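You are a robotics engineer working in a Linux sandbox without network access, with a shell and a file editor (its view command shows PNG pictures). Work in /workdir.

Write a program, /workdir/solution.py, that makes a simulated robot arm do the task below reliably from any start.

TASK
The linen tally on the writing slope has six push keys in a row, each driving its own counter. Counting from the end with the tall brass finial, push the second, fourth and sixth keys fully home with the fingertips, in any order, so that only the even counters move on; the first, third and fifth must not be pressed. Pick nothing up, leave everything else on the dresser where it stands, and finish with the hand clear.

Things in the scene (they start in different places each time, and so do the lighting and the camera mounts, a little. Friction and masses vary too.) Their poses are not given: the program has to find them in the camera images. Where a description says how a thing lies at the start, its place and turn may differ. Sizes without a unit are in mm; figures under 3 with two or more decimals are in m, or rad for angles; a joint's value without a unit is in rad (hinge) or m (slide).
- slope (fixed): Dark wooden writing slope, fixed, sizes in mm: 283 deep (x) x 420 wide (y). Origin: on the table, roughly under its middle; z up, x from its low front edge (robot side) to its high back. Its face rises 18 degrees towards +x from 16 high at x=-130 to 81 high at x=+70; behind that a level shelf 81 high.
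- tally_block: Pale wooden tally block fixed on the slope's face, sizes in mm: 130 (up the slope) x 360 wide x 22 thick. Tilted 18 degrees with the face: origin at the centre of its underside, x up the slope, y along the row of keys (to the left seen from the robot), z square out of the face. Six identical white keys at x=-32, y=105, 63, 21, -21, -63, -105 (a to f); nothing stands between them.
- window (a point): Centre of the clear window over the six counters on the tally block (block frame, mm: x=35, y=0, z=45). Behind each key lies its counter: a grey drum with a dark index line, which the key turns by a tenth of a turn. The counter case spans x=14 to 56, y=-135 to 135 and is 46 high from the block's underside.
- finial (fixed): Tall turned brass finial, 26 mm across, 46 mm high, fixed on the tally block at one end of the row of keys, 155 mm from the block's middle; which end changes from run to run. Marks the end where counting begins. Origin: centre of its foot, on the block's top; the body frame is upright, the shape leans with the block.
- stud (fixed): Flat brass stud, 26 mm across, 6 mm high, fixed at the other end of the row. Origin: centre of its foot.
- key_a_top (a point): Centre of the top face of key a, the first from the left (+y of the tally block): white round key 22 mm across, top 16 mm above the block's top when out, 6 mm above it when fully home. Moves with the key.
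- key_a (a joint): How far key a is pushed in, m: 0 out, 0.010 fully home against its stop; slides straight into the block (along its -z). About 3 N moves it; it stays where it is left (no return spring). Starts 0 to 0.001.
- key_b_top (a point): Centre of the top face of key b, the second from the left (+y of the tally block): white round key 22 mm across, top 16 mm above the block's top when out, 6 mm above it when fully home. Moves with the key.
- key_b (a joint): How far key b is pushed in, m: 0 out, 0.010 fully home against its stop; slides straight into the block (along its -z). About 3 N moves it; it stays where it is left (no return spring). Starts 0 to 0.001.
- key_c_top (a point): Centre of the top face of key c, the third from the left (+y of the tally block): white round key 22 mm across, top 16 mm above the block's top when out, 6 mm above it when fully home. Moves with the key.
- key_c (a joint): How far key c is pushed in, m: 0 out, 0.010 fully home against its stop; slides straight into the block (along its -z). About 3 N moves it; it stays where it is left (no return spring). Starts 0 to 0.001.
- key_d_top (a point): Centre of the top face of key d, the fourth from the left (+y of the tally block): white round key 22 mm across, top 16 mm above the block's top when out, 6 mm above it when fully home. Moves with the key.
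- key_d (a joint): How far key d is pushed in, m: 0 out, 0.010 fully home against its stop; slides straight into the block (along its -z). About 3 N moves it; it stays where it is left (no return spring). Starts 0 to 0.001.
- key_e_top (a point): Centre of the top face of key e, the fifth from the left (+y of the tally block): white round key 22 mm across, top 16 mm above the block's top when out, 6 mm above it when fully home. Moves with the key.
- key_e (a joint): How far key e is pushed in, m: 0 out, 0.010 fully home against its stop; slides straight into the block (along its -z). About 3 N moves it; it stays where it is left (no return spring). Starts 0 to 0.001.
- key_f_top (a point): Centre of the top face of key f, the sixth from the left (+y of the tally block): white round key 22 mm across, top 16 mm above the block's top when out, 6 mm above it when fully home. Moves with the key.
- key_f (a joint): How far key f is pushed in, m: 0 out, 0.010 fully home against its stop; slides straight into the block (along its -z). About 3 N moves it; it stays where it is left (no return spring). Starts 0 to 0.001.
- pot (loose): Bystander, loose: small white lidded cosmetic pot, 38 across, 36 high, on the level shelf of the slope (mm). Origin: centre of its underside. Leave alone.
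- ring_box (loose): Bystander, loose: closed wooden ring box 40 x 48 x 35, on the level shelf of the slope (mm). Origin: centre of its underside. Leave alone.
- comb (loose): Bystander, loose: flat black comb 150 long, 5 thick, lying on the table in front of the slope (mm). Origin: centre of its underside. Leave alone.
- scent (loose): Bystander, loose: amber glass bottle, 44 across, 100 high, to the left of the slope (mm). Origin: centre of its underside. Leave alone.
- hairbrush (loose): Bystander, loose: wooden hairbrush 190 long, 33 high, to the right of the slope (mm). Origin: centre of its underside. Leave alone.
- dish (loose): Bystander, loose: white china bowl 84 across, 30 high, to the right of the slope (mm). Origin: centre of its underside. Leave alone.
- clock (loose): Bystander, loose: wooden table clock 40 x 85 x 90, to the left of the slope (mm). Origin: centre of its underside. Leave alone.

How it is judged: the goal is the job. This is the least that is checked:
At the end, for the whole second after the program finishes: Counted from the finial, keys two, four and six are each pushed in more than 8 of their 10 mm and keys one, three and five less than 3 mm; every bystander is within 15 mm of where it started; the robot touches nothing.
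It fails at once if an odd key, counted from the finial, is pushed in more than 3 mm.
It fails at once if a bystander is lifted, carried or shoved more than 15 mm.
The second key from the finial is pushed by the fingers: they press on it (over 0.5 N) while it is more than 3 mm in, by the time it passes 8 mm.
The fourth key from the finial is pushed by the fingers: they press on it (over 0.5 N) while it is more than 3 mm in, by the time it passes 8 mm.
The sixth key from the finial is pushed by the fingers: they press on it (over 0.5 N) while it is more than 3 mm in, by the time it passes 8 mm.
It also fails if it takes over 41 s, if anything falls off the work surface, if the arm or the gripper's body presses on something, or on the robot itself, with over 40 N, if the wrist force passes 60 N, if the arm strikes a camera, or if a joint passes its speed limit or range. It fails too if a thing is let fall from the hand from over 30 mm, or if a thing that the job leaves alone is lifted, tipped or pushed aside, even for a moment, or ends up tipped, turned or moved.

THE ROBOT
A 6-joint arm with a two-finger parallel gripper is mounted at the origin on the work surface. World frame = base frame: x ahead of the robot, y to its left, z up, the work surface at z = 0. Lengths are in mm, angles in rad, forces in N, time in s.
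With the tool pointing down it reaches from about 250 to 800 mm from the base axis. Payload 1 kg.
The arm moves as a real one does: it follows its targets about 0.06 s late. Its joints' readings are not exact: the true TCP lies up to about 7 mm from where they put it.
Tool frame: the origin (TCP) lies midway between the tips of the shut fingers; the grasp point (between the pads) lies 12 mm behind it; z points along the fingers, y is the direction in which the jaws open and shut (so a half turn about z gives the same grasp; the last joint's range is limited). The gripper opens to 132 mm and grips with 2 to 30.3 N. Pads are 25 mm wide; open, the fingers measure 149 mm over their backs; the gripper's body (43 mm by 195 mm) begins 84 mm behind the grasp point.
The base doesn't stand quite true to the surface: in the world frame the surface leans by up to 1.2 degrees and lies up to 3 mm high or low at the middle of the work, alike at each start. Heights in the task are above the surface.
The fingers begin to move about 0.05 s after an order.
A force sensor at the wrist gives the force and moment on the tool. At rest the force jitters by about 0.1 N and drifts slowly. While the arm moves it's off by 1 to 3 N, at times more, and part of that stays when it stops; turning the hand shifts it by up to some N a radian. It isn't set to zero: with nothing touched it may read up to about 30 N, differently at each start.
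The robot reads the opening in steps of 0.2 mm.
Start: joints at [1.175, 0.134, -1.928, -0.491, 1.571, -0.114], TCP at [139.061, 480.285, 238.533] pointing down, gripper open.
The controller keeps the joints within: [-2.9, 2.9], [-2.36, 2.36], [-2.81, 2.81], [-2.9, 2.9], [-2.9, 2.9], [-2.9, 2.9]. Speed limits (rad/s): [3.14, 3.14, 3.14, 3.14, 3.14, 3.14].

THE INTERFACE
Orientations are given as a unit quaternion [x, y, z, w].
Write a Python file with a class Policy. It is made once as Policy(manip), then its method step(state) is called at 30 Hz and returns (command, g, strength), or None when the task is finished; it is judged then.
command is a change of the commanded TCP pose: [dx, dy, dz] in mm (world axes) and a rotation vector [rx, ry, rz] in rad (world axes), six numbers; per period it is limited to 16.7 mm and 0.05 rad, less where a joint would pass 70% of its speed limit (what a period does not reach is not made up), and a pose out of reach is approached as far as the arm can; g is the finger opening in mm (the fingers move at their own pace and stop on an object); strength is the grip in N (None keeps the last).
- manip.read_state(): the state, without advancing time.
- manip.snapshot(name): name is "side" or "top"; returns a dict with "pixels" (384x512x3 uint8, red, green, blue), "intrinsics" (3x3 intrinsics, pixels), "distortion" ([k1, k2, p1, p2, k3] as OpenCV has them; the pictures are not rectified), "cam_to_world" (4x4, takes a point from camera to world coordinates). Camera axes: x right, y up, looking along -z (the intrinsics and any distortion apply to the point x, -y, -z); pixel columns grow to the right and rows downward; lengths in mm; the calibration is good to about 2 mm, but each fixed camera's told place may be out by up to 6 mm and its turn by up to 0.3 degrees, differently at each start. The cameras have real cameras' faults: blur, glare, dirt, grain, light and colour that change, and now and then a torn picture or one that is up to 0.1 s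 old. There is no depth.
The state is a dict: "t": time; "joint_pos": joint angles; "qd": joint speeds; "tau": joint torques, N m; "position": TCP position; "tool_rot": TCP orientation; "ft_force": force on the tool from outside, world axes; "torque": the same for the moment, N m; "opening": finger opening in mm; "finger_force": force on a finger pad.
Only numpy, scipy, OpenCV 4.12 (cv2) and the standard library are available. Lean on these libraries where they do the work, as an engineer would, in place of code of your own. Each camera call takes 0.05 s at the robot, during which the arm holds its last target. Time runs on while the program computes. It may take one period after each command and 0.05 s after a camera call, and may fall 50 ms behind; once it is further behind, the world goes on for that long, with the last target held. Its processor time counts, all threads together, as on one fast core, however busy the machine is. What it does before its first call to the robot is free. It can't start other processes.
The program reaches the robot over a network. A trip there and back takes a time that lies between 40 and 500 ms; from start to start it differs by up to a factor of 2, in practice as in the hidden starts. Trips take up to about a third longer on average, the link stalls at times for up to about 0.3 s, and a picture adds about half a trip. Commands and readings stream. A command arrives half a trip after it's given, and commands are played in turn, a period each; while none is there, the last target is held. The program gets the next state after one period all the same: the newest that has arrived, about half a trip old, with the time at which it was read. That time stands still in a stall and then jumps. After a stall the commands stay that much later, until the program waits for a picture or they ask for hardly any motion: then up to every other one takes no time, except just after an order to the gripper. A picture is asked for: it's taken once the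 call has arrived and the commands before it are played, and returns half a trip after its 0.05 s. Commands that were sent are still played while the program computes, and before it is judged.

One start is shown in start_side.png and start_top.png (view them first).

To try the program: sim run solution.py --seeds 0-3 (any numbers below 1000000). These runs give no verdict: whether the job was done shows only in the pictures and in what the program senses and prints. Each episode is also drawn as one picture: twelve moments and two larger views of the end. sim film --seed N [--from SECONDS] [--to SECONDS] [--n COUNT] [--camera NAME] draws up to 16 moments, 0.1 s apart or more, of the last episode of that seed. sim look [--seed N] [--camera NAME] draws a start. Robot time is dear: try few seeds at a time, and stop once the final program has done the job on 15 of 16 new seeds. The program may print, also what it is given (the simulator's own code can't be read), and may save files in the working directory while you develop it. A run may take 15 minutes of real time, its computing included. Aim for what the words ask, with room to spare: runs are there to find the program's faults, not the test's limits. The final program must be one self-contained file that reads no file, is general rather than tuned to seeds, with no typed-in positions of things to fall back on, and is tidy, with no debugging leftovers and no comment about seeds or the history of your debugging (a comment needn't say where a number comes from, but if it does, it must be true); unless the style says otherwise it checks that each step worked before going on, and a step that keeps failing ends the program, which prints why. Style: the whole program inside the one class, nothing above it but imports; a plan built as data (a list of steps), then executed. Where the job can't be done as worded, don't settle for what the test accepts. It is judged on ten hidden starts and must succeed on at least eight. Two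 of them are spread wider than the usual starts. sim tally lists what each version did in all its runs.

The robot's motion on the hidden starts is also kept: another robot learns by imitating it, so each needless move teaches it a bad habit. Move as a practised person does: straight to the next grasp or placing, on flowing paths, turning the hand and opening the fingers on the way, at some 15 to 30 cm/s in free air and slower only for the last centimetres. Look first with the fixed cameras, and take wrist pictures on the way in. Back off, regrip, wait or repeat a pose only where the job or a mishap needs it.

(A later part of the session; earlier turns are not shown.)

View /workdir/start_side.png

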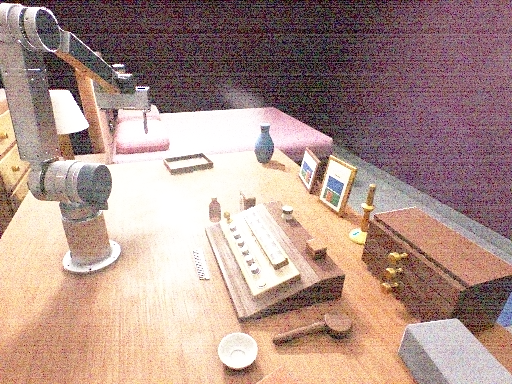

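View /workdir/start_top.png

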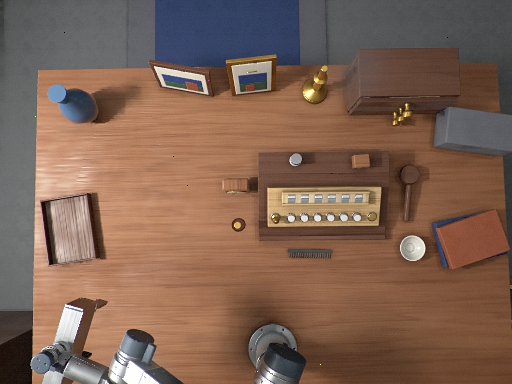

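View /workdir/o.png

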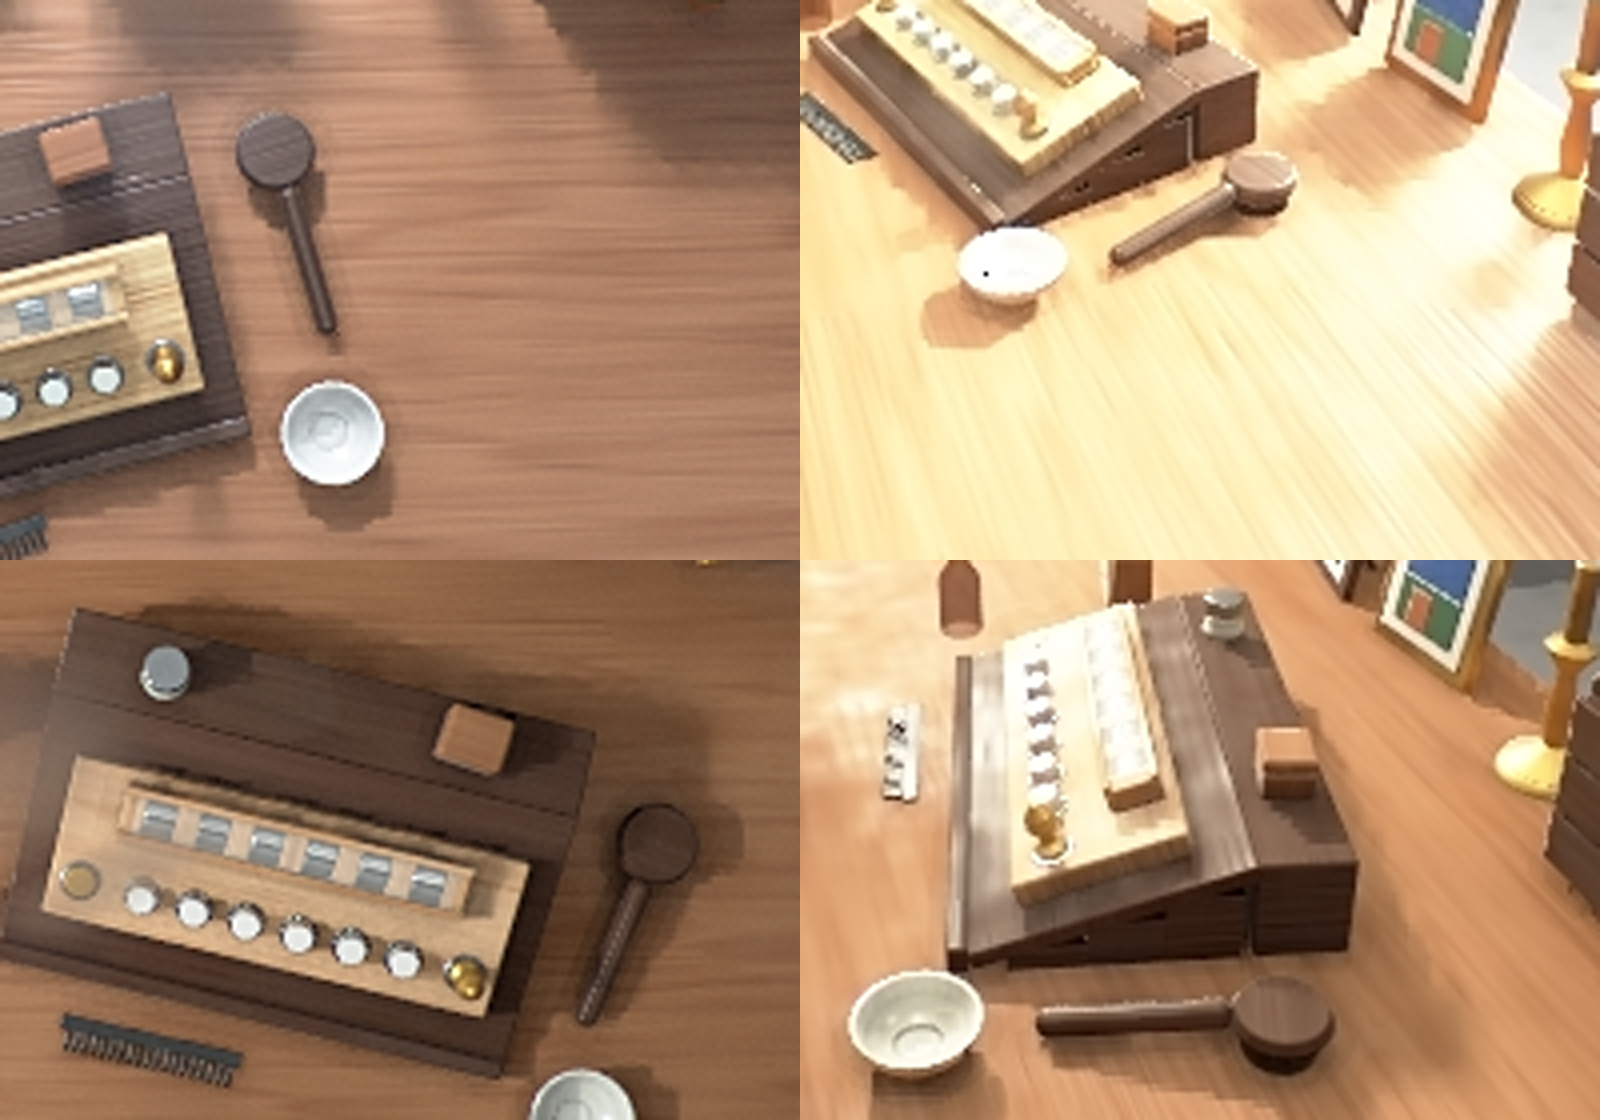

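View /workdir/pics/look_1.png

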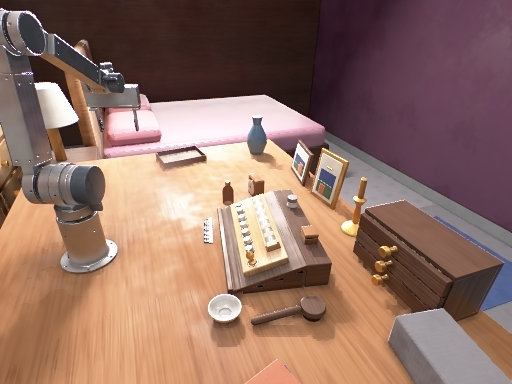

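```bash
cd /workdir; mkdir -p looks; for s in $(seq 2 25); do for c in top side; do p=$(sim look --seed $s --camera $c | awk '{print $2}'); cp $p looks/${c}_$s.png; done; done; python3 - <<'E'
import cv2,numpy as np
for c,sl in (('top',np.s_[120:280,150:410]),('side',np.s_[170:330,140:400])):
    ims=[cv2.imread(f'looks/{c}_{s}.png') for s in range(2,26)]
    print(ims[0].shape)
    ims=[cv2.resize(i[sl],None,fx=1.7,fy=1.7,interpolation=cv2.INTER_CUBIC) for i in ims]
    cv2.imwrite(f'o_{c}.png',np.vstack([np.hstack(ims[i:i+4]) for i in range(0,24,4)]))
E
```

View /workdir/o_top.png

View /workdir/o_side.png

```text
(384, 512, 3)
(384, 512, 3)
```

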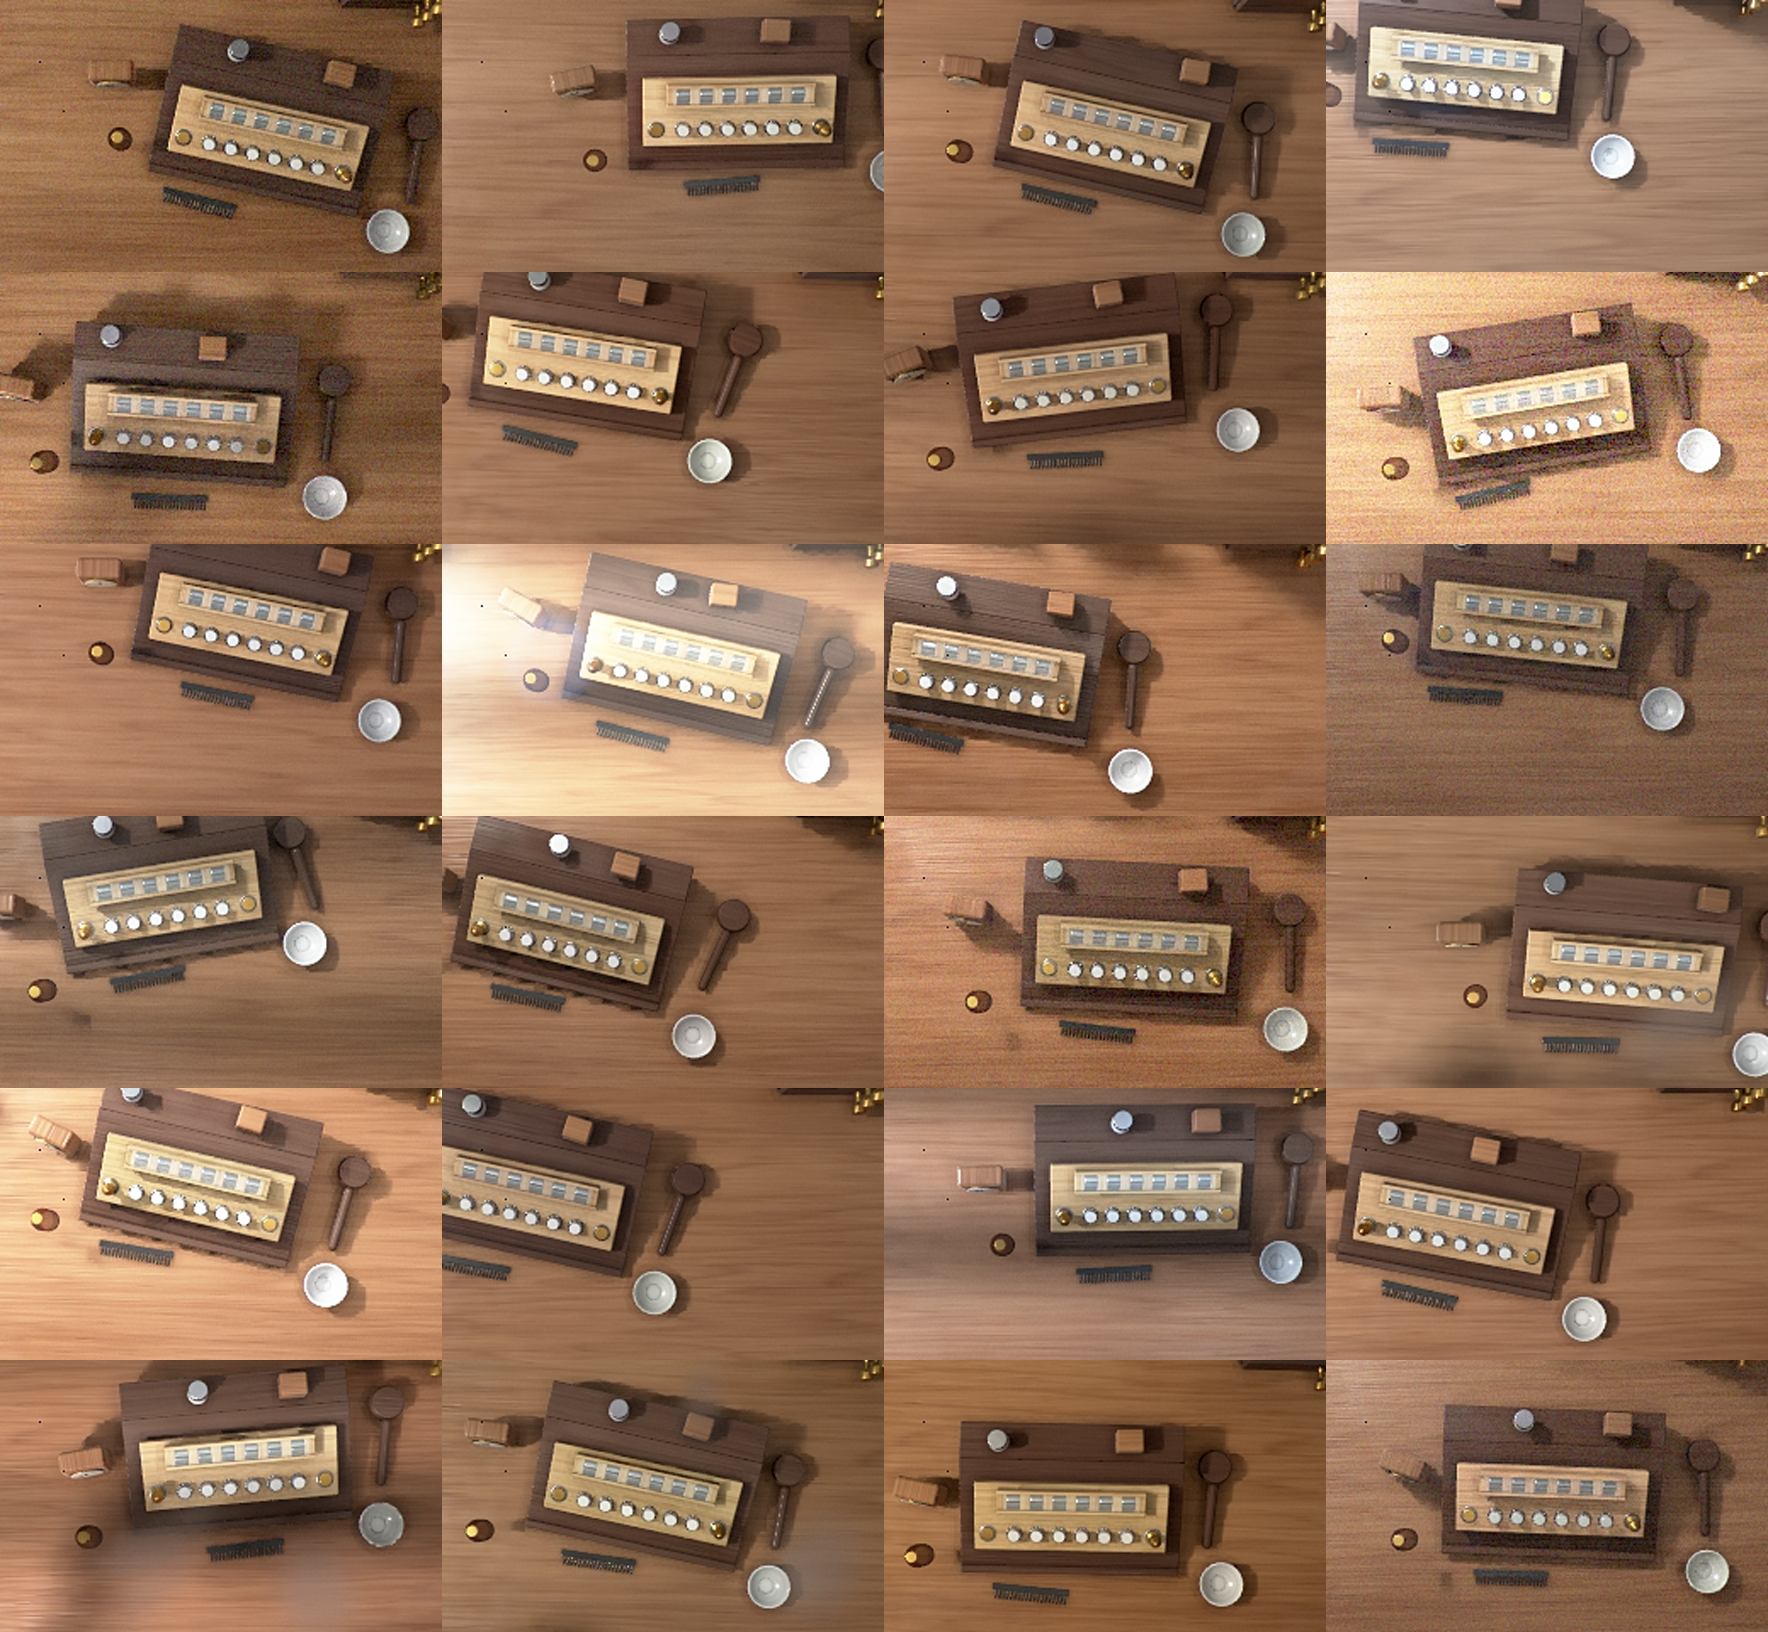

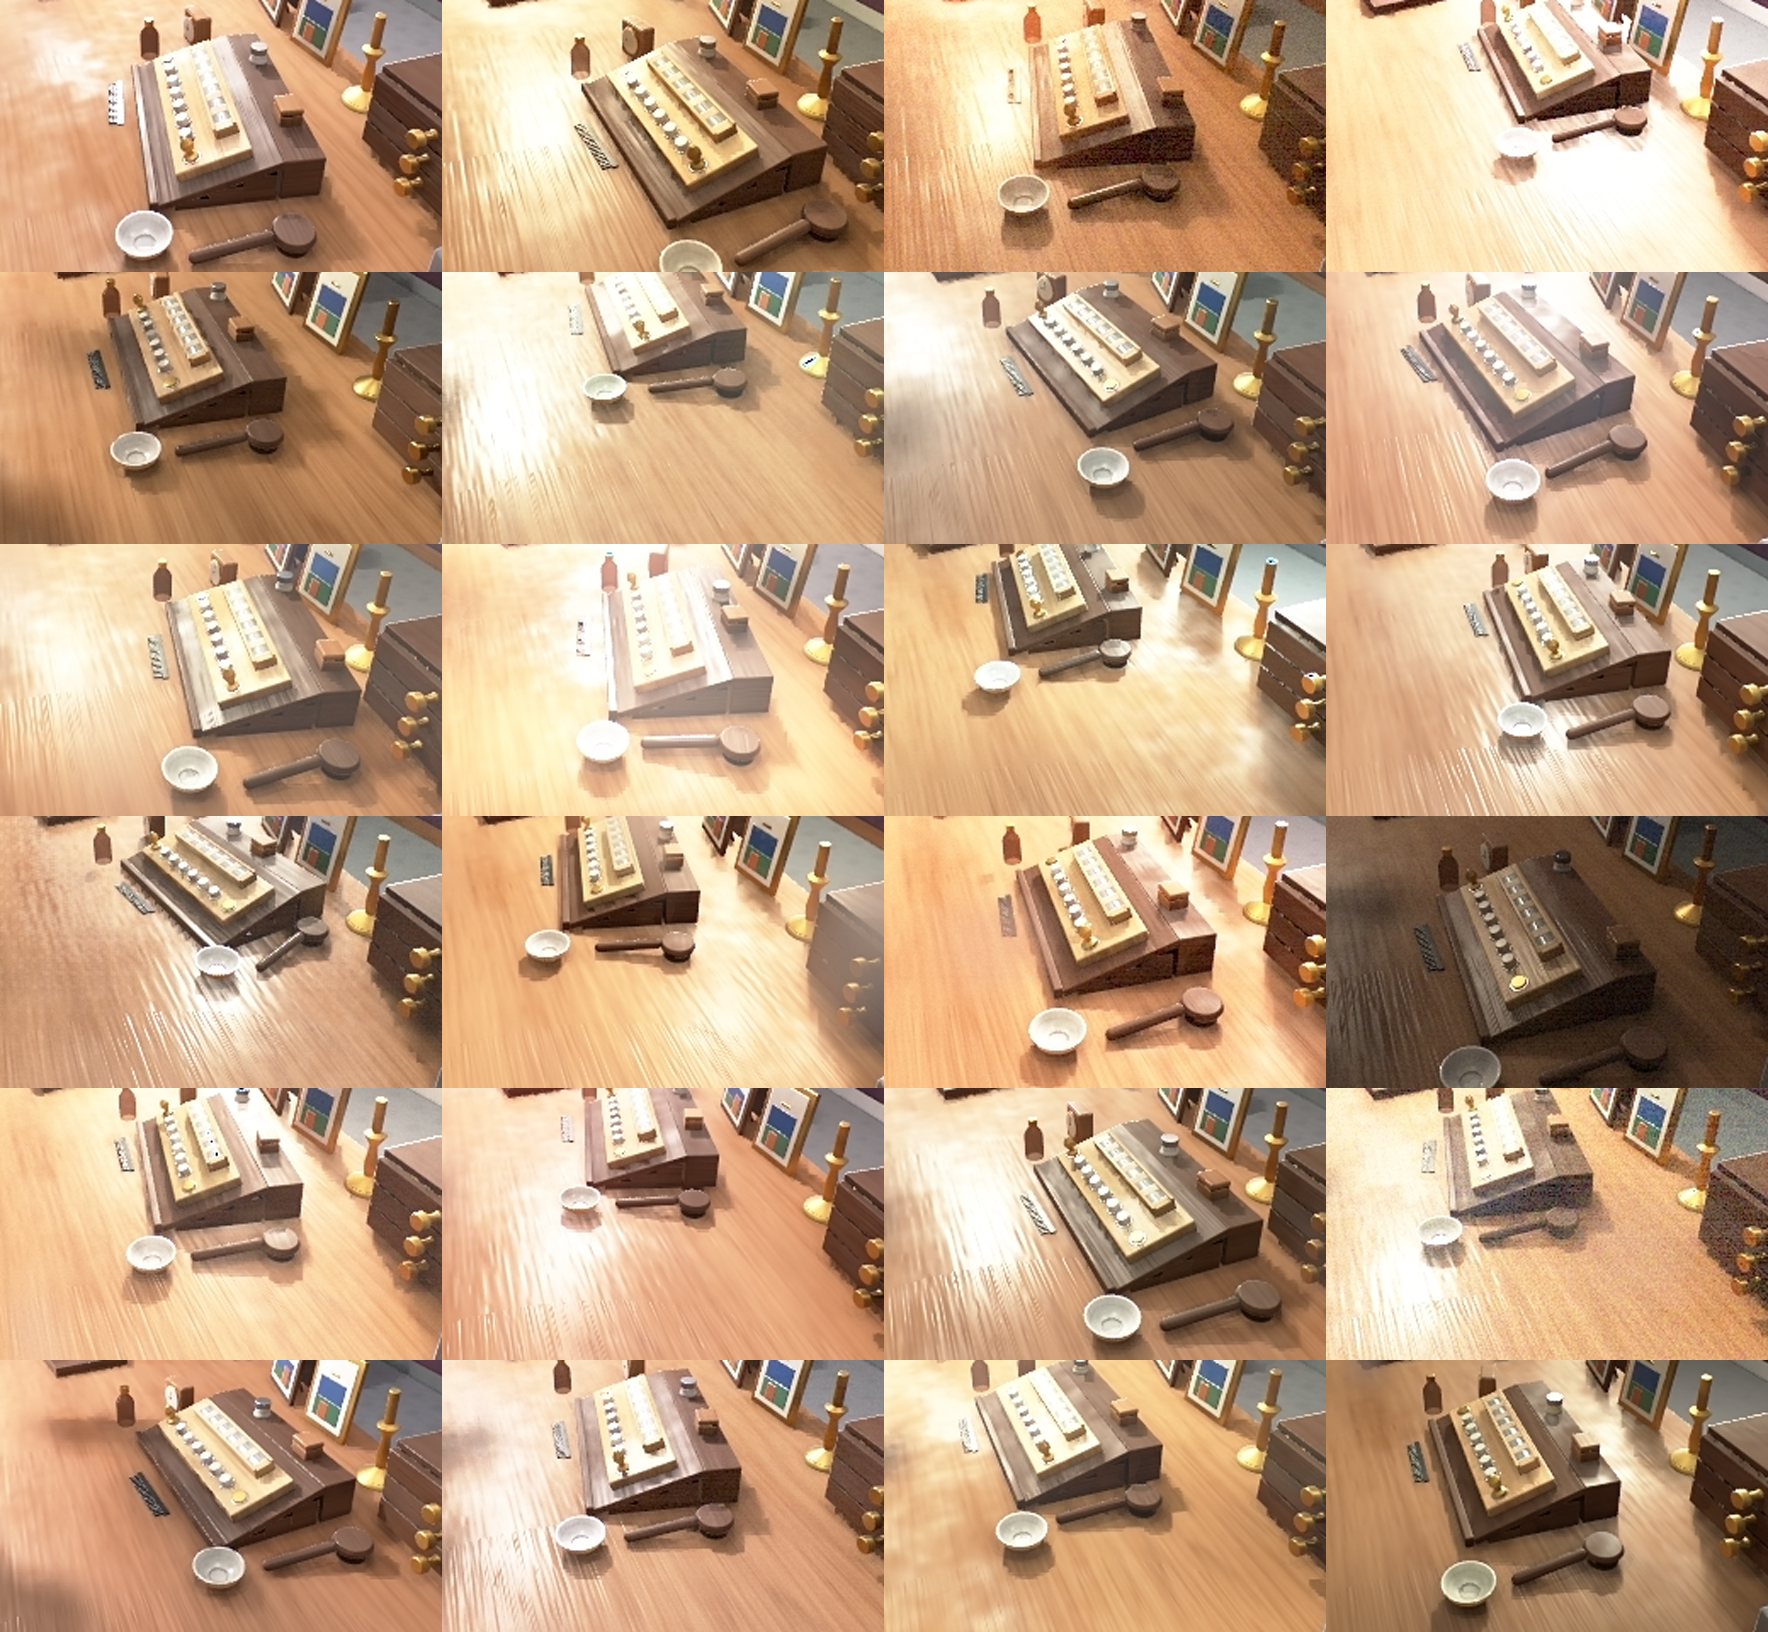

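```bash
cd /workdir; cat > vis.py <<'E'
import cv2, numpy as np
from scipy.ndimage import map_coordinates
from scipy.optimize import minimize
from scipy.spatial.transform import Rotation
class V:
    TILT=np.radians(18); KEY_X=-32.; KEY_Y=np.array([105.,63,21,-21,-63,-105]); KEY_Z=38.; ROW_HEIGHT=75.
    @staticmethod
    def project(shot, points):
        to_cam=np.linalg.inv(shot['cam_to_world'])
        p=(points.reshape(-1,3)@to_cam[:3,:3].T+to_cam[:3,3])*[1,-1,-1]
        uv,_=cv2.projectPoints(p,np.zeros(3),np.zeros(3),shot['intrinsics'],shot['distortion'])
        return uv.reshape(points.shape[:-1]+(2,))
    def sample(self, shot, points):
        uv=self.project(shot,points).astype(np.float32)
        if uv.ndim==2:
            return np.stack([map_coordinates(shot['pixels'][...,c].astype(float),uv.T[::-1],order=1,mode='nearest') for c in range(3)],-1)
        return cv2.remap(shot['pixels'].astype(np.float32),uv,None,cv2.INTER_LINEAR,borderMode=cv2.BORDER_REPLICATE)
    def axes(self,yaw): return Rotation.from_euler('ZY',[yaw,-self.TILT]).as_matrix()
    def world(self,pose,pts):
        return (np.asarray(pts,float)-[self.KEY_X,0,self.KEY_Z])@self.axes(pose[3]).T+pose[:3]
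    def coarse(self,shot):
        cell=4.
        x,y=np.meshgrid(np.arange(100,950,cell),np.arange(-600,600,cell),indexing='ij')
        grid=np.stack([x,y,np.full_like(x,self.ROW_HEIGHT)],-1)
        img=self.sample(shot,grid)
        light=np.log(img[...,1]+20); white=np.log(img[...,2]+20)-np.log(img[...,0]+20)
        h=50
        u,v=np.meshgrid(np.arange(-h,h+1)*cell,np.arange(-h,h+1)*cell,indexing='ij')
        best=(-1,)
        for yaw in np.radians(np.arange(-60,61,3)):
            bx=(u*np.cos(yaw)+v*np.sin(yaw))/np.cos(self.TILT)+self.KEY_X-5; by=-u*np.sin(yaw)+v*np.cos(yaw)
            block=(abs(bx)<65)&(abs(by)<180); near=(abs(bx)<85)&(abs(by)<200)
            dy=abs(by[...,None]-self.KEY_Y).min(-1)
            keys=np.hypot(bx-self.KEY_X+5,dy)<12; drums=(abs(bx-30)<13)&(dy<12)
            sc=0
            for im,t,m in ((light,block,near),(white,keys+0.8*drums,block)):
                t=np.where(m,t-t[m].mean(),0).astype(np.float32)
                sc=sc+cv2.matchTemplate(im,t,cv2.TM_CCOEFF_NORMED,mask=m.astype(np.float32))/2
            _,s,_,(j,i)=cv2.minMaxLoc(np.nan_to_num(sc,posinf=0,neginf=0))
            if s>best[0]: best=(s,np.r_[grid[i+h,j+h],yaw])
        return best
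    def disc(self,radii,n=12):
        a=np.arange(n)*2*np.pi/n
        return np.array([[r*np.cos(t),r*np.sin(t),0] for r in radii for t in a])
    def refine(self,shot,pose):
        c=np.array([[self.KEY_X,y,self.KEY_Z] for y in self.KEY_Y])
        ins=(c[:,None]+self.disc([4,8])).reshape(-1,3); out=(c[:,None]+self.disc([13,15])).reshape(-1,3)
        pts=np.vstack([ins,out]); t=np.r_[np.ones(len(ins)),np.zeros(len(out))]
        def P(d): return pose+[d[0],d[1],0,d[2]/100]
        def cost(d): return -np.corrcoef(self.sample(shot,self.world(P(d),pts))[:,2],t)[0,1]
        r=minimize(cost,np.zeros(3),method='Nelder-Mead',options=dict(initial_simplex=np.vstack([np.zeros(3),3*np.eye(3)]),xatol=.1,fatol=1e-3))
        return -r.fun,P(r.x)
E
cat > t.py <<'E'
import pickle,glob,cv2,numpy as np,time
from vis import V
v=V()
ds=[pickle.load(open(f,'rb')) for f in sorted(glob.glob('data/p_*.pkl'))]
shots=[d['top'][0] for d in ds]
for s in range(2,26): shots.append(dict(shots[0],pixels=cv2.imread(f'looks/top_{s}.png')[...,::-1].copy()))
T=[]
for k,sh in enumerate(shots):
    t=time.time(); s,p=v.coarse(sh); t1=time.time(); s2,p2=v.refine(sh,p)
    print(k,round(s,2),round(s2,2),p2.round(2),(p2-p).round(2),round(t1-t,2),round(time.time()-t1,2))
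    x,y=np.meshgrid(np.arange(25,-85,-1.),np.arange(200,-200,-1.),indexing='ij')
    im=v.sample(sh,v.world(p2,np.stack([x,y,x*0+38],-1))).astype(np.uint8)
    for ky in v.KEY_Y: cv2.circle(im,(int(200-ky),57),1,(255,0,0),-1)
    T.append(im)
T+= [T[0]*0]*2
cv2.imwrite('o.png',np.vstack([np.hstack(T[i:i+4]) for i in range(0,28,4)])[...,::-1])
E
python3 t.py
```

View /workdir/o.png

```text
0 0.75 0.98 [4.0301e+02 1.9435e+02 7.5000e+01 2.2000e-01] [-0.99 -1.65  0.    0.01] 0.59 0.02
1 0.77 0.95 [ 4.364e+02 -5.230e+01  7.500e+01 -2.500e-01] [ 0.4  -0.3   0.    0.02] 0.55 0.02
2 0.78 0.94 [ 4.6202e+02 -9.2540e+01  7.5000e+01 -2.5000e-01] [-1.98 -0.54  0.    0.02] 0.57 0.02
3 0.79 0.94 [ 510.48 -156.93   75.     -0.  ] [-1.52 -0.93  0.   -0.  ] 0.59 0.02
4 0.78 0.95 [ 4.7179e+02 -1.4120e+01  7.5000e+01 -2.5000e-01] [-0.21 -2.12  0.    0.02] 0.59 0.02
5 0.74 0.93 [ 5.9293e+02  1.4069e+02  7.5000e+01 -1.2000e-01] [-3.07  0.69  0.   -0.02] 0.6 0.02
6 0.72 0.95 [ 4.3958e+02  6.2610e+01  7.5000e+01 -9.0000e-02] [-0.42 -1.39  0.    0.01] 0.58 0.02
7 0.75 0.95 [ 5.5166e+02  1.4368e+02  7.5000e+01 -1.8000e-01] [-0.34 -0.32  0.   -0.03] 0.6 0.02
8 0.78 0.96 [5.2374e+02 3.6890e+01 7.5000e+01 1.0000e-01] [-0.26  0.89  0.   -0.01] 0.59 0.02
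9 0.71 0.92 [ 4.615e+02 -1.230e+00  7.500e+01  1.500e-01] [-2.5   2.77  0.   -0.01] 0.58 0.02
10 0.79 0.96 [ 5.7128e+02 -5.9010e+01  7.5000e+01 -2.2000e-01] [-0.72  0.99  0.   -0.01] 0.63 0.03
11 0.64 0.93 [ 4.9512e+02 -3.5610e+01  7.5000e+01 -2.4000e-01] [-0.88  0.39  0.    0.02] 0.59 0.02
12 0.71 0.96 [ 4.8577e+02  2.1588e+02  7.5000e+01 -1.9000e-01] [-2.23 -0.12  0.    0.02] 0.62 0.02
13 0.77 0.97 [ 5.709e+02  2.348e+01  7.500e+01 -1.300e-01] [-1.1  -0.52  0.    0.02] 0.62 0.02
14 0.75 0.96 [5.6905e+02 8.4560e+01 7.5000e+01 1.3000e-01] [-2.95  0.56  0.   -0.02] 0.63 0.02
15 0.76 0.96 [ 5.1356e+02  1.7864e+02  7.5000e+01 -2.7000e-01] [-2.44 -1.36  0.   -0.01] 0.62 0.02
16 0.74 0.96 [ 4.6095e+02 -6.2170e+01  7.5000e+01 -8.0000e-02] [ 0.95  1.83  0.   -0.02] 0.59 0.02
17 0.76 0.96 [ 4.2659e+02 -1.4989e+02  7.5000e+01 -1.0000e-01] [-1.41  2.11  0.    0.  ] 0.62 0.02
18 0.73 0.9 [ 5.3682e+02  4.2660e+01  7.5000e+01 -2.5000e-01] [-3.18 -1.34  0.    0.01] 0.6 0.02
19 0.75 0.97 [ 5.2195e+02  2.5204e+02  7.5000e+01 -2.4000e-01] [-2.05  0.04  0.    0.02] 0.65 0.02
20 0.76 0.94 [515.16 -92.04  75.    -0.  ] [-0.84 -0.04  0.   -0.  ] 0.64 0.02
21 0.77 0.96 [ 4.7081e+02  1.6846e+02  7.5000e+01 -2.0000e-01] [-1.19  0.46  0.    0.  ] 0.67 0.02
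22 0.74 0.96 [ 5.1679e+02 -5.4690e+01  7.5000e+01  7.0000e-02] [-3.21  1.31  0.    0.01] 0.68 0.02
23 0.74 0.96 [ 4.7165e+02  3.1950e+01  7.5000e+01 -2.3000e-01] [-0.35 -0.05  0.   -0.02] 0.62 0.02
24 0.81 0.96 [ 4.2756e+02  5.1590e+01  7.5000e+01 -4.0000e-02] [-0.44 -0.41  0.    0.01] 0.66 0.03
25 0.79 0.95 [ 4.5872e+02 -2.0290e+01  7.5000e+01 -6.0000e-02] [-1.28 -0.29  0.   -0.01] 0.62 0.02
```

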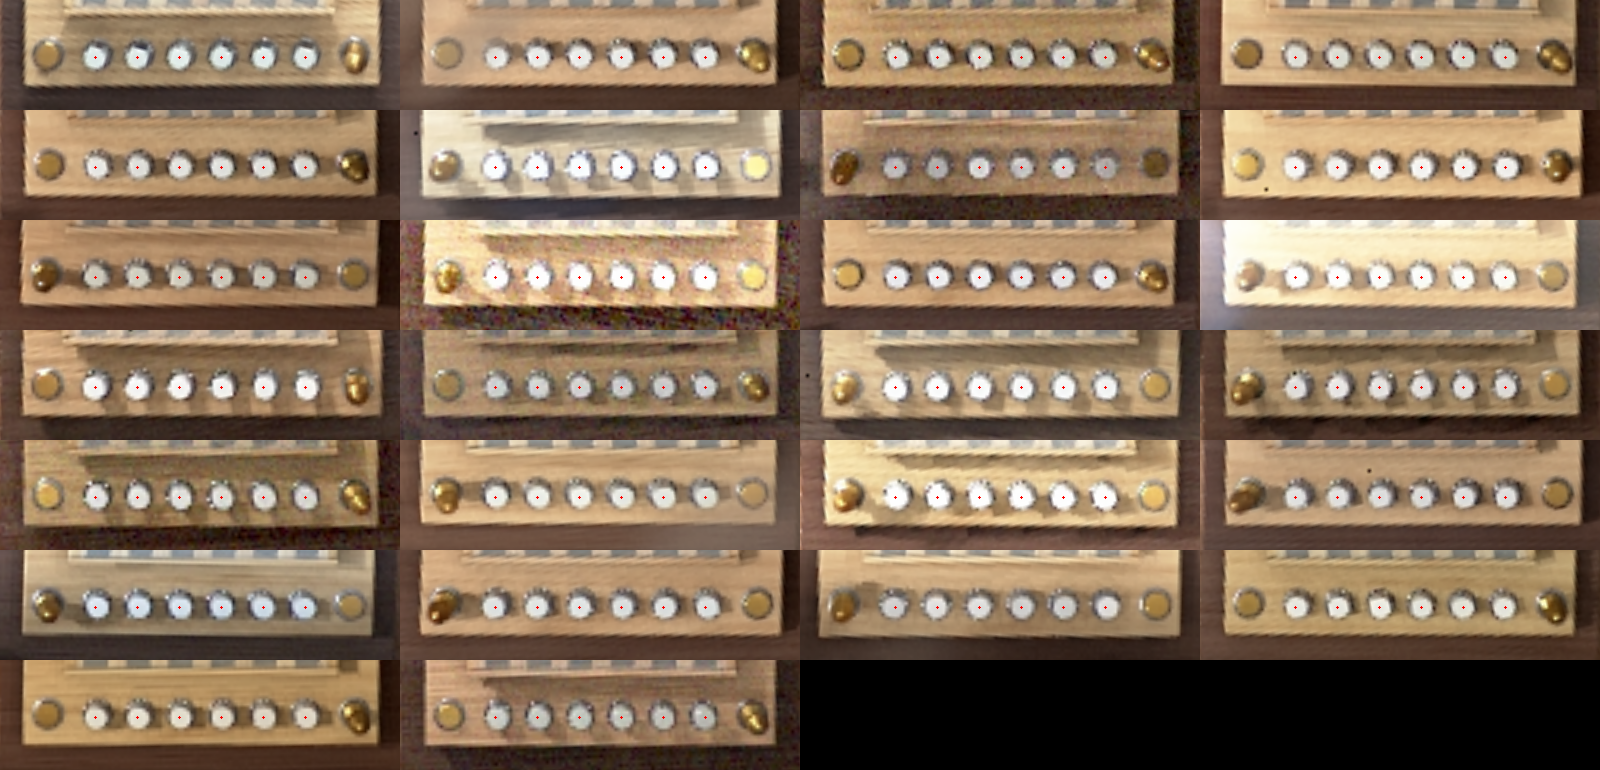

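```bash
cd /workdir; cat > t2.py <<'E'
import pickle,glob,cv2,numpy as np,time
from vis import V
np.set_printoptions(suppress=True,precision=2,linewidth=150)
v=V()
ds=[pickle.load(open(f,'rb')) for f in sorted(glob.glob('data/p_*.pkl'))]
shots=[d['top'][0] for d in ds]
for s in range(2,26): shots.append(dict(shots[0],pixels=cv2.imread(f'looks/top_{s}.png')[...,::-1].copy()))
truth='RRRRRLLRLLRLRRLLRLLLLLRRRL'
truth=list('RRRR RLLR LLRL RRLL RLLL LLLR RL'.replace(' ',''))
for k,sh in enumerate(shots):
    s,p=v.coarse(sh); s2,p=v.refine(sh,p)
    F=[]
    for e in (1,-1):
        g=lambda z,r: v.sample(sh,v.world(p,[-32,155*e,z]+v.disc(r)))
        flat=g(28,[2,5,8]); 
        ring=g(22,[20,22]); wood=np.median(ring,0)
        f=[np.log(flat[:,:2].sum(1)+20).std()]
        for z in (50,58,64):
            h=g(z,[2,4]); f.append(np.mean(np.log(h[:,0]+20)-np.log(h[:,2]+20))-np.log((wood[0]+20)/(wood[2]+20)))
        f.append(-np.log(np.median(g(60,[2,4,6])[:,2])/wood[2]))
        F.append(f)
    if truth[k]=='R':F=F[::-1]
    print(k,np.array(F[0]),np.array(F[1]))
T=[]
for d in ds:
    sh=d['top'][0]; s,p=v.coarse(sh); s2,p=v.refine(sh,p)
    row=[]
    for c in ('top','side'):
        sh=d[c][0]; ctr=v.project(sh,p[None,:3])[0].astype(int); o=ctr-[80,60]
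        im=cv2.resize(sh['pixels'][o[1]:o[1]+120,o[0]:o[0]+160],None,fx=6,fy=6,interpolation=cv2.INTER_CUBIC)
        pts=[[-32,y,38] for y in v.KEY_Y]+[[x,y,z] for x in(-65,65) for y in(-180,180) for z in (0,22)]+[[-32,y,z] for y in(155,-155) for z in (22,68)]
        W=v.world(p,pts)
        R=cv2.Rodrigues(np.array([0,0,p[3]]))[0]
        org=v.world(p,[[0,0,0]])[0]; xs=-130+(org[2]-16)/np.tan(v.TILT)
        S=np.array([[x,y,z] for x,z in((-130,16),(70,81),(-130,0),(70,0)) for y in(-210,210)])-[xs,0,org[2]]
        W=np.vstack([W,S@R.T+org])
        for q in v.project(sh,W): cv2.circle(im,tuple(((q-o+.5)*6).astype(int)),3,(0,255,0),-1)
        row.append(im)
    print(xs,org)
    T.append(np.hstack(row))
cv2.imwrite('o.png',np.vstack(T)[...,::-1])
E
python3 t2.py
```

View /workdir/o.png

```text
0 [0.23 0.13 0.22 0.28 0.35] [0.04 0.22 0.13 0.05 0.36]
1 [0.19 0.33 0.27 0.25 0.4 ] [0.03 0.09 0.06 0.04 0.25]
2 [0.22 0.16 0.09 0.13 0.45] [0.06 0.26 0.21 0.18 0.6 ]
3 [0.22 0.27 0.29 0.3  0.69] [0.04 0.36 0.31 0.25 0.91]
4 [0.3  0.47 0.38 0.34 1.06] [0.06 0.29 0.22 0.15 0.62]
5 [0.14 0.29 0.23 0.19 0.68] [ 0.01  0.11  0.09  0.08 -0.13]
6 [0.12 0.85 0.65 0.5  1.65] [0.06 0.25 0.19 0.13 0.77]
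7 [0.22 0.27 0.17 0.12 0.76] [0.05 0.27 0.19 0.11 0.27]
8 [0.13 0.32 0.16 0.09 0.95] [0.03 0.31 0.25 0.18 0.64]
9 [0.2  0.29 0.28 0.35 0.6 ] [0.02 0.19 0.16 0.13 0.15]
10 [0.23 0.41 0.37 0.36 1.01] [0.02 0.27 0.24 0.21 0.37]
11 [0.12 0.17 0.11 0.09 0.33] [0.03 0.14 0.09 0.06 0.38]
12 [0.24 0.15 0.2  0.29 0.19] [0.03 0.27 0.16 0.07 0.46]
13 [0.22 0.28 0.28 0.3  0.61] [0.03 0.21 0.15 0.09 0.34]
14 [0.19 0.31 0.23 0.16 0.29] [0.03 0.3  0.27 0.24 0.36]
15 [0.27 0.37 0.3  0.24 0.49] [0.03 0.31 0.25 0.2  0.44]
16 [0.23 0.13 0.18 0.21 0.19] [0.04 0.25 0.16 0.07 0.16]
17 [0.22 0.43 0.37 0.32 0.77] [0.03 0.11 0.05 0.02 0.2 ]
18 [0.18 0.42 0.31 0.29 0.53] [0.02 0.3  0.27 0.23 0.3 ]
19 [0.17 0.39 0.36 0.29 1.09] [0.03 0.29 0.25 0.21 0.61]
20 [0.24 0.38 0.31 0.31 0.66] [0.04 0.25 0.17 0.12 0.36]
21 [0.13 0.69 0.61 0.54 1.71] [0.05 0.28 0.2  0.14 0.56]
22 [0.08 0.58 0.56 0.56 1.14] [0.06 0.36 0.3  0.23 0.46]
23 [0.27 0.57 0.48 0.4  1.53] [0.04 0.21 0.13 0.06 0.53]
24 [0.32 0.37 0.29 0.26 0.81] [0.04 0.26 0.17 0.08 0.66]
25 [0.08 0.17 0.11 0.07 0.34] [0.29 0.25 0.27 0.28 0.47]
-29.210800143959133 [444.15 203.66  48.75]
-29.210800143959133 [477.3  -62.58  48.75]
```

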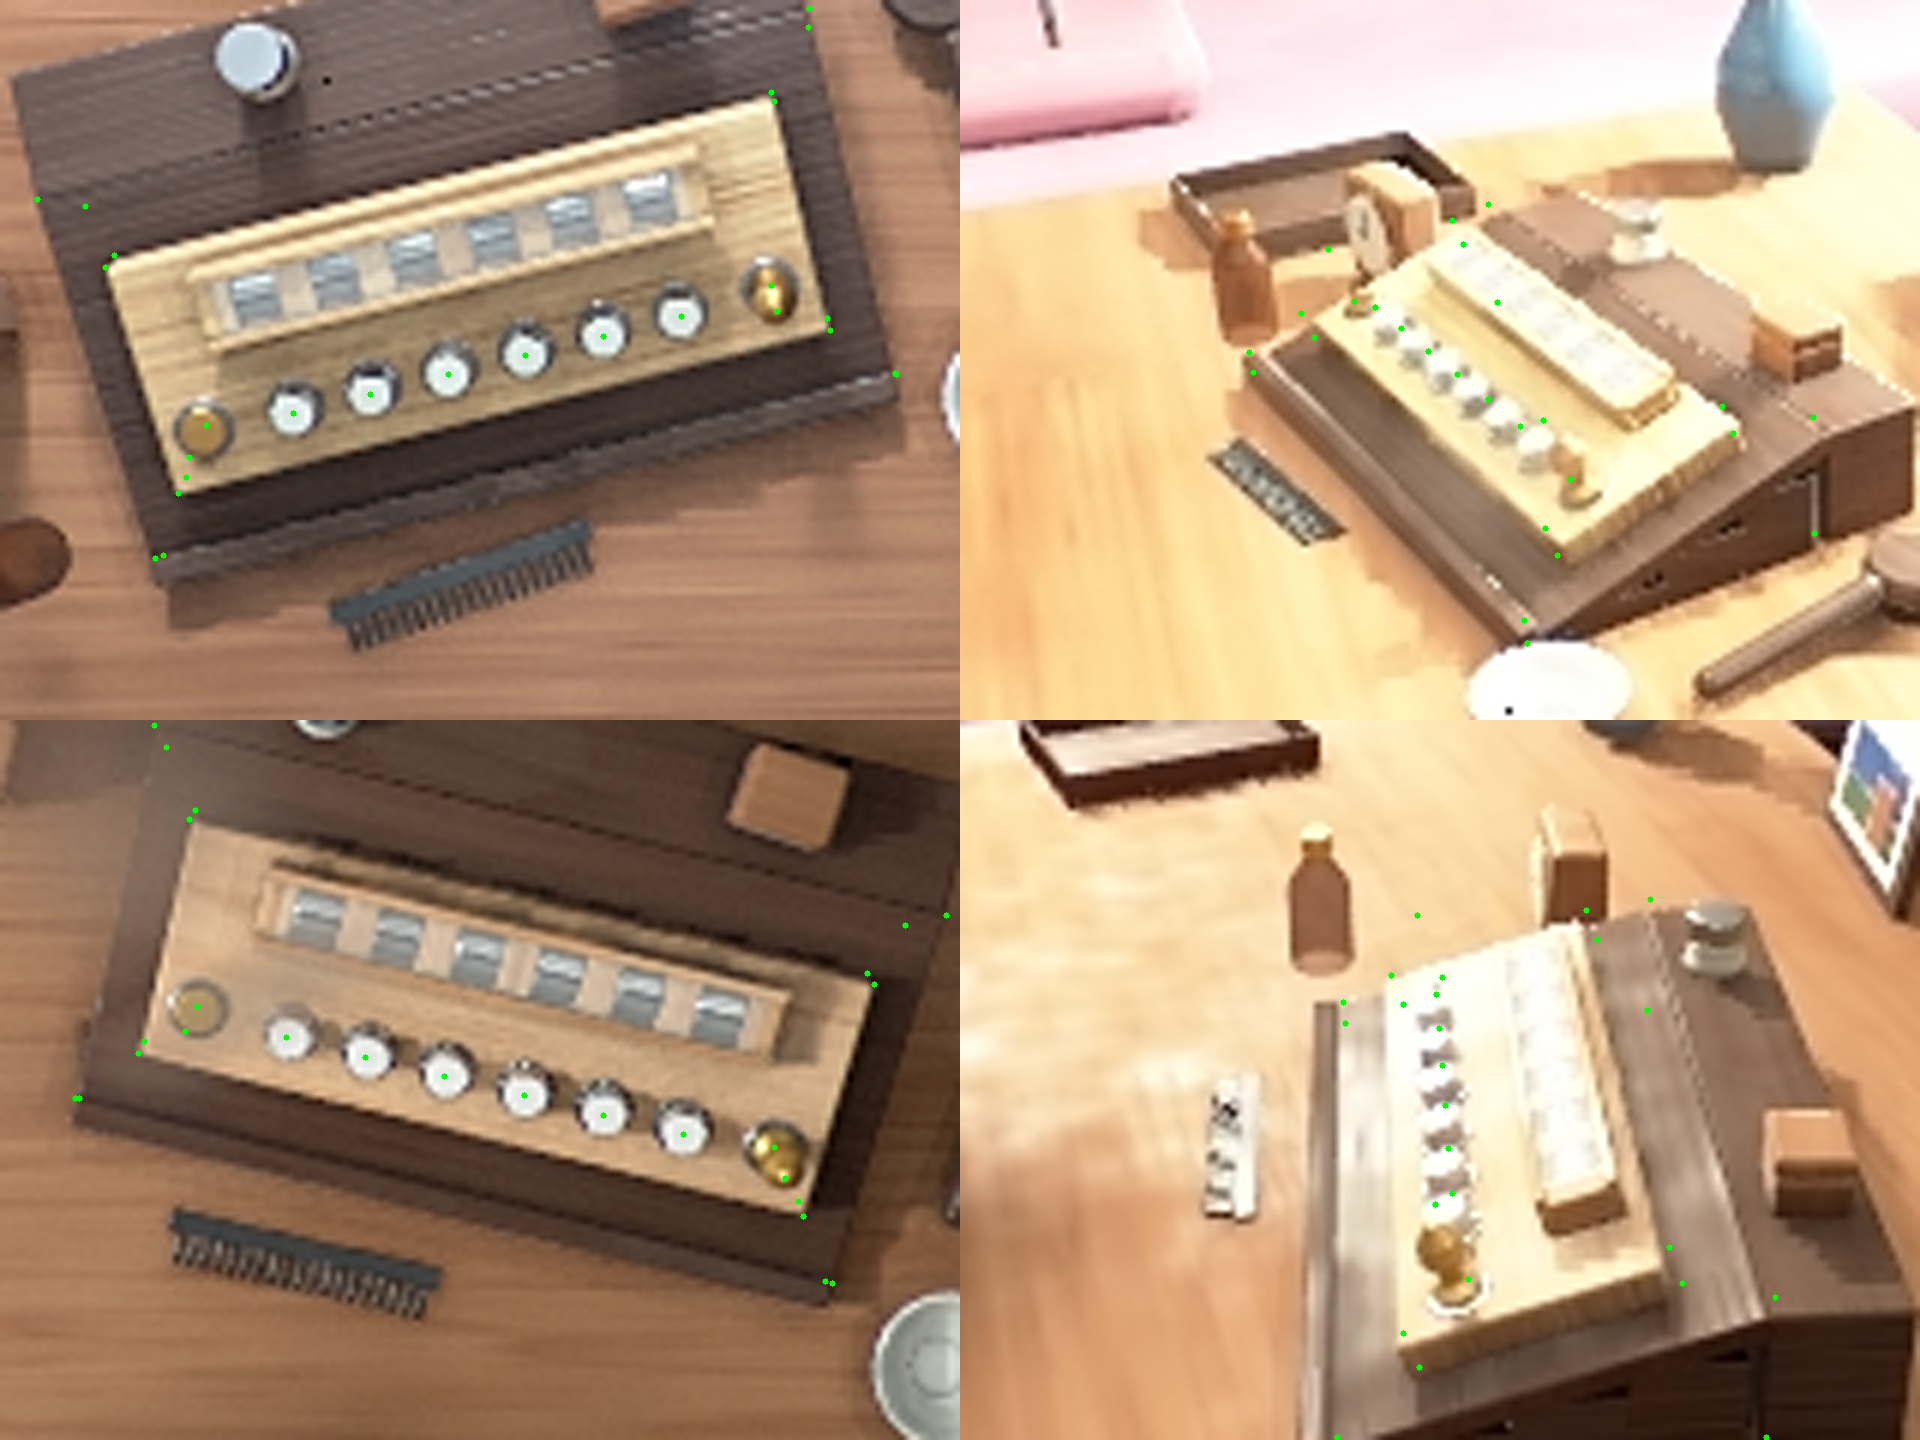

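```bash
cd /workdir; (cat vis.py; cat <<'E'
import pickle,time
class Policy(V):
    def __init__(s,m):
        s.m=m; s.g=s.run(); s.log=[]; s.shots=[]
    def step(s,st):
        s.st=st
        r=next(s.g,None)
        if r is None: pickle.dump(dict(log=s.log,shots=s.shots,pose=s.pose,keys=s.keys),open('data/e_%d.pkl'%(time.time()*1000),'wb'))
        return r
    def snap(s,tag):
        s.shots.append((tag,s.m.snapshot('top'),s.m.snapshot('side'),s.m.read_state()))
    def go(s,p,R=None,tag=''):
        R=s.R if R is None else R
        c=np.r_[p-s.p,(R*s.R.inv()).as_rotvec()]; s.p=p; s.R=R
        s.log.append((tag,p,s.st))
        return c,0,20
    def run(s):
        s.p=s.st['position'].copy(); s.R=Rotation.from_quat(s.st['tool_rot'])
        s.snap('start'); top=s.shots[0][1]
        _,p=s.coarse(top); _,p=s.refine(top,p); s.pose=p
        sd=[np.log(s.sample(top,s.world(p,[-32,155*e,28]+s.disc([2,5,8])))[:,:2].sum(1)+20).std() for e in(1,-1)]
        ys=s.KEY_Y[1::2] if sd[0]>sd[1] else s.KEY_Y[0::2]
        A=s.axes(p[3]); n=A[:,2]; Rg=Rotation.from_matrix(A@np.diag([1,-1,-1])); s.keys=[]
        for i,y in enumerate(ys):
            k=s.world(p,[-32,y,38]); h=k+18*n; s.keys.append(k)
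            p0=s.p; R0=s.R; rv=(Rg*R0.inv()).as_rotvec(); N=80 if i==0 else 22
            for u in np.arange(1,N+1)/N:
                u=u**3*(10-15*u+6*u*u); c=h+n*(100 if i==0 else 10)
                yield s.go((1-u)**2*p0+2*u*(1-u)*c+u*u*h,Rotation.from_rotvec(rv*u)*R0,'move')
            for _ in range(8): yield s.go(s.p,tag='wait')
            s.snap('hover'); f0=s.st['ft_force']
            while (s.st['ft_force']-f0)@n<12 and (s.p-k)@n>-26: yield s.go(s.p-n*[.4,.7,1.][i],tag='press')
            for _ in range(8): yield s.go(s.p,tag='hold')
            s.snap('home')
            while (s.p-k)@n<18: yield s.go(s.p+3*n,tag='up')
        for _ in range(15): yield s.go(s.p+4*n,tag='up')
        for _ in range(8): yield s.go(s.p,tag='wait')
        s.snap('end')
E
) > exp.py; sim run exp.py --seeds 0-1; python3 -c "import matplotlib"
```

```text
seed 0: stopped at 10.55 s: the force at the wrist passed 60 N (10.55 s, 0.62 s of it while the program computed)
  peaks (forces smoothed over 0.04 s; joint_speed as a share of its limit): {'wrist_N': 61.82, 'joint_speed': 0.38}
seed 1: stopped at 10.24 s: the force at the wrist passed 60 N (10.24 s, 0.65 s of it while the program computed)
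  peaks (forces smoothed over 0.04 s; joint_speed as a share of its limit): {'wrist_N': 60.24, 'joint_speed': 0.26}
seed 0 drawn, picture: /workdir/pics/film_4_0.png
seed 1 drawn, picture: /workdir/pics/film_4_1.png
2 run
Traceback (most recent call last):
  File "<string>", line 1, in <module>
    import matplotlib
ModuleNotFoundError: No module named 'matplotlib'
```

View /workdir/pics/film_4_0.png

```bash
cd /workdir; ls data
```

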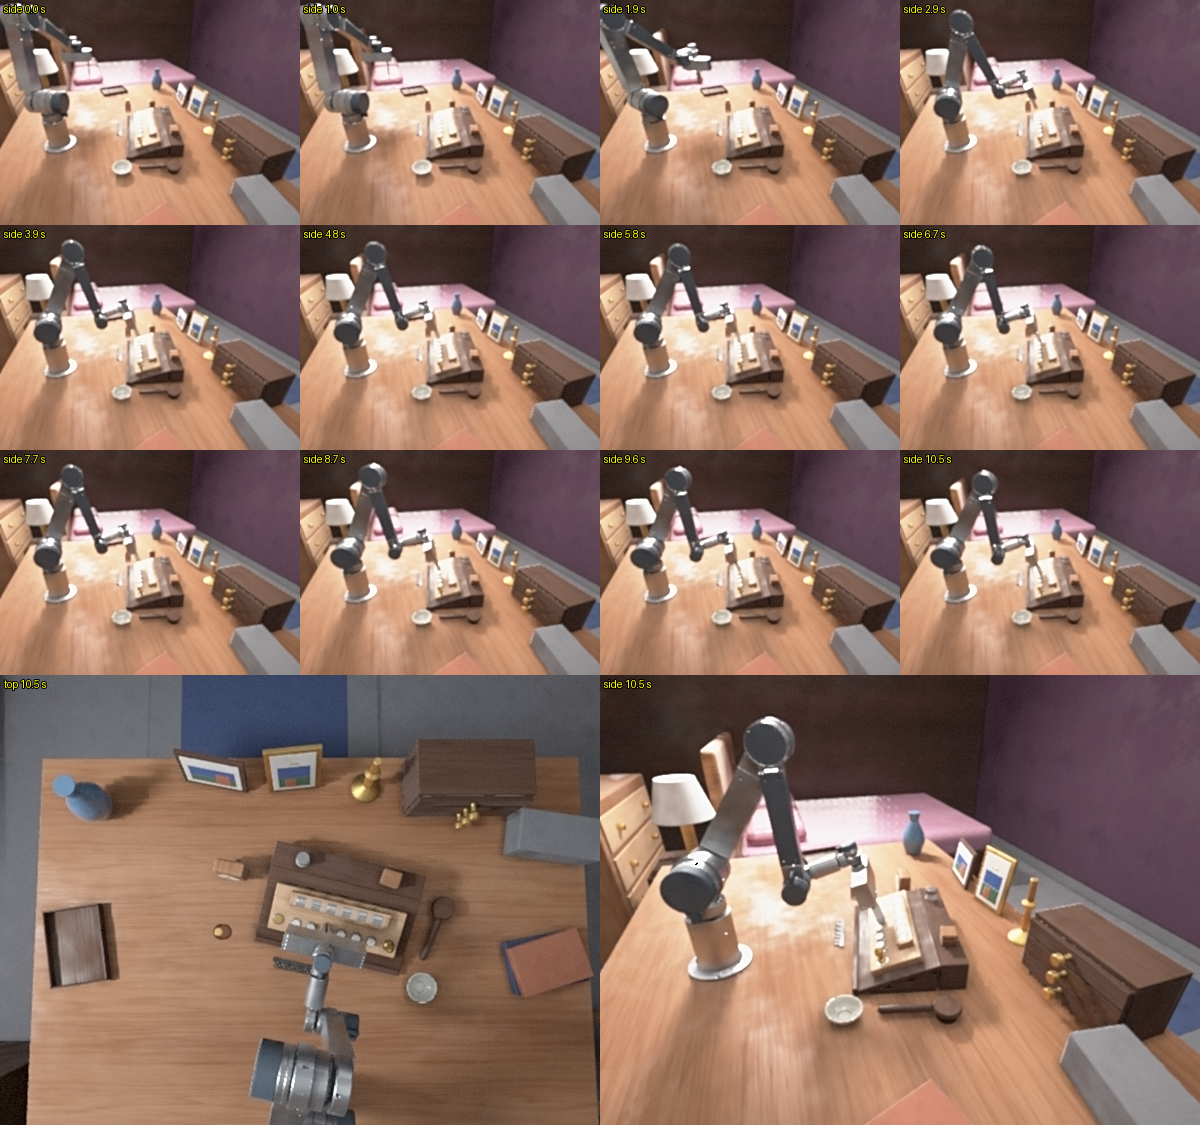

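```text
p_1799213576432.pkl
p_1799213576499.pkl
```

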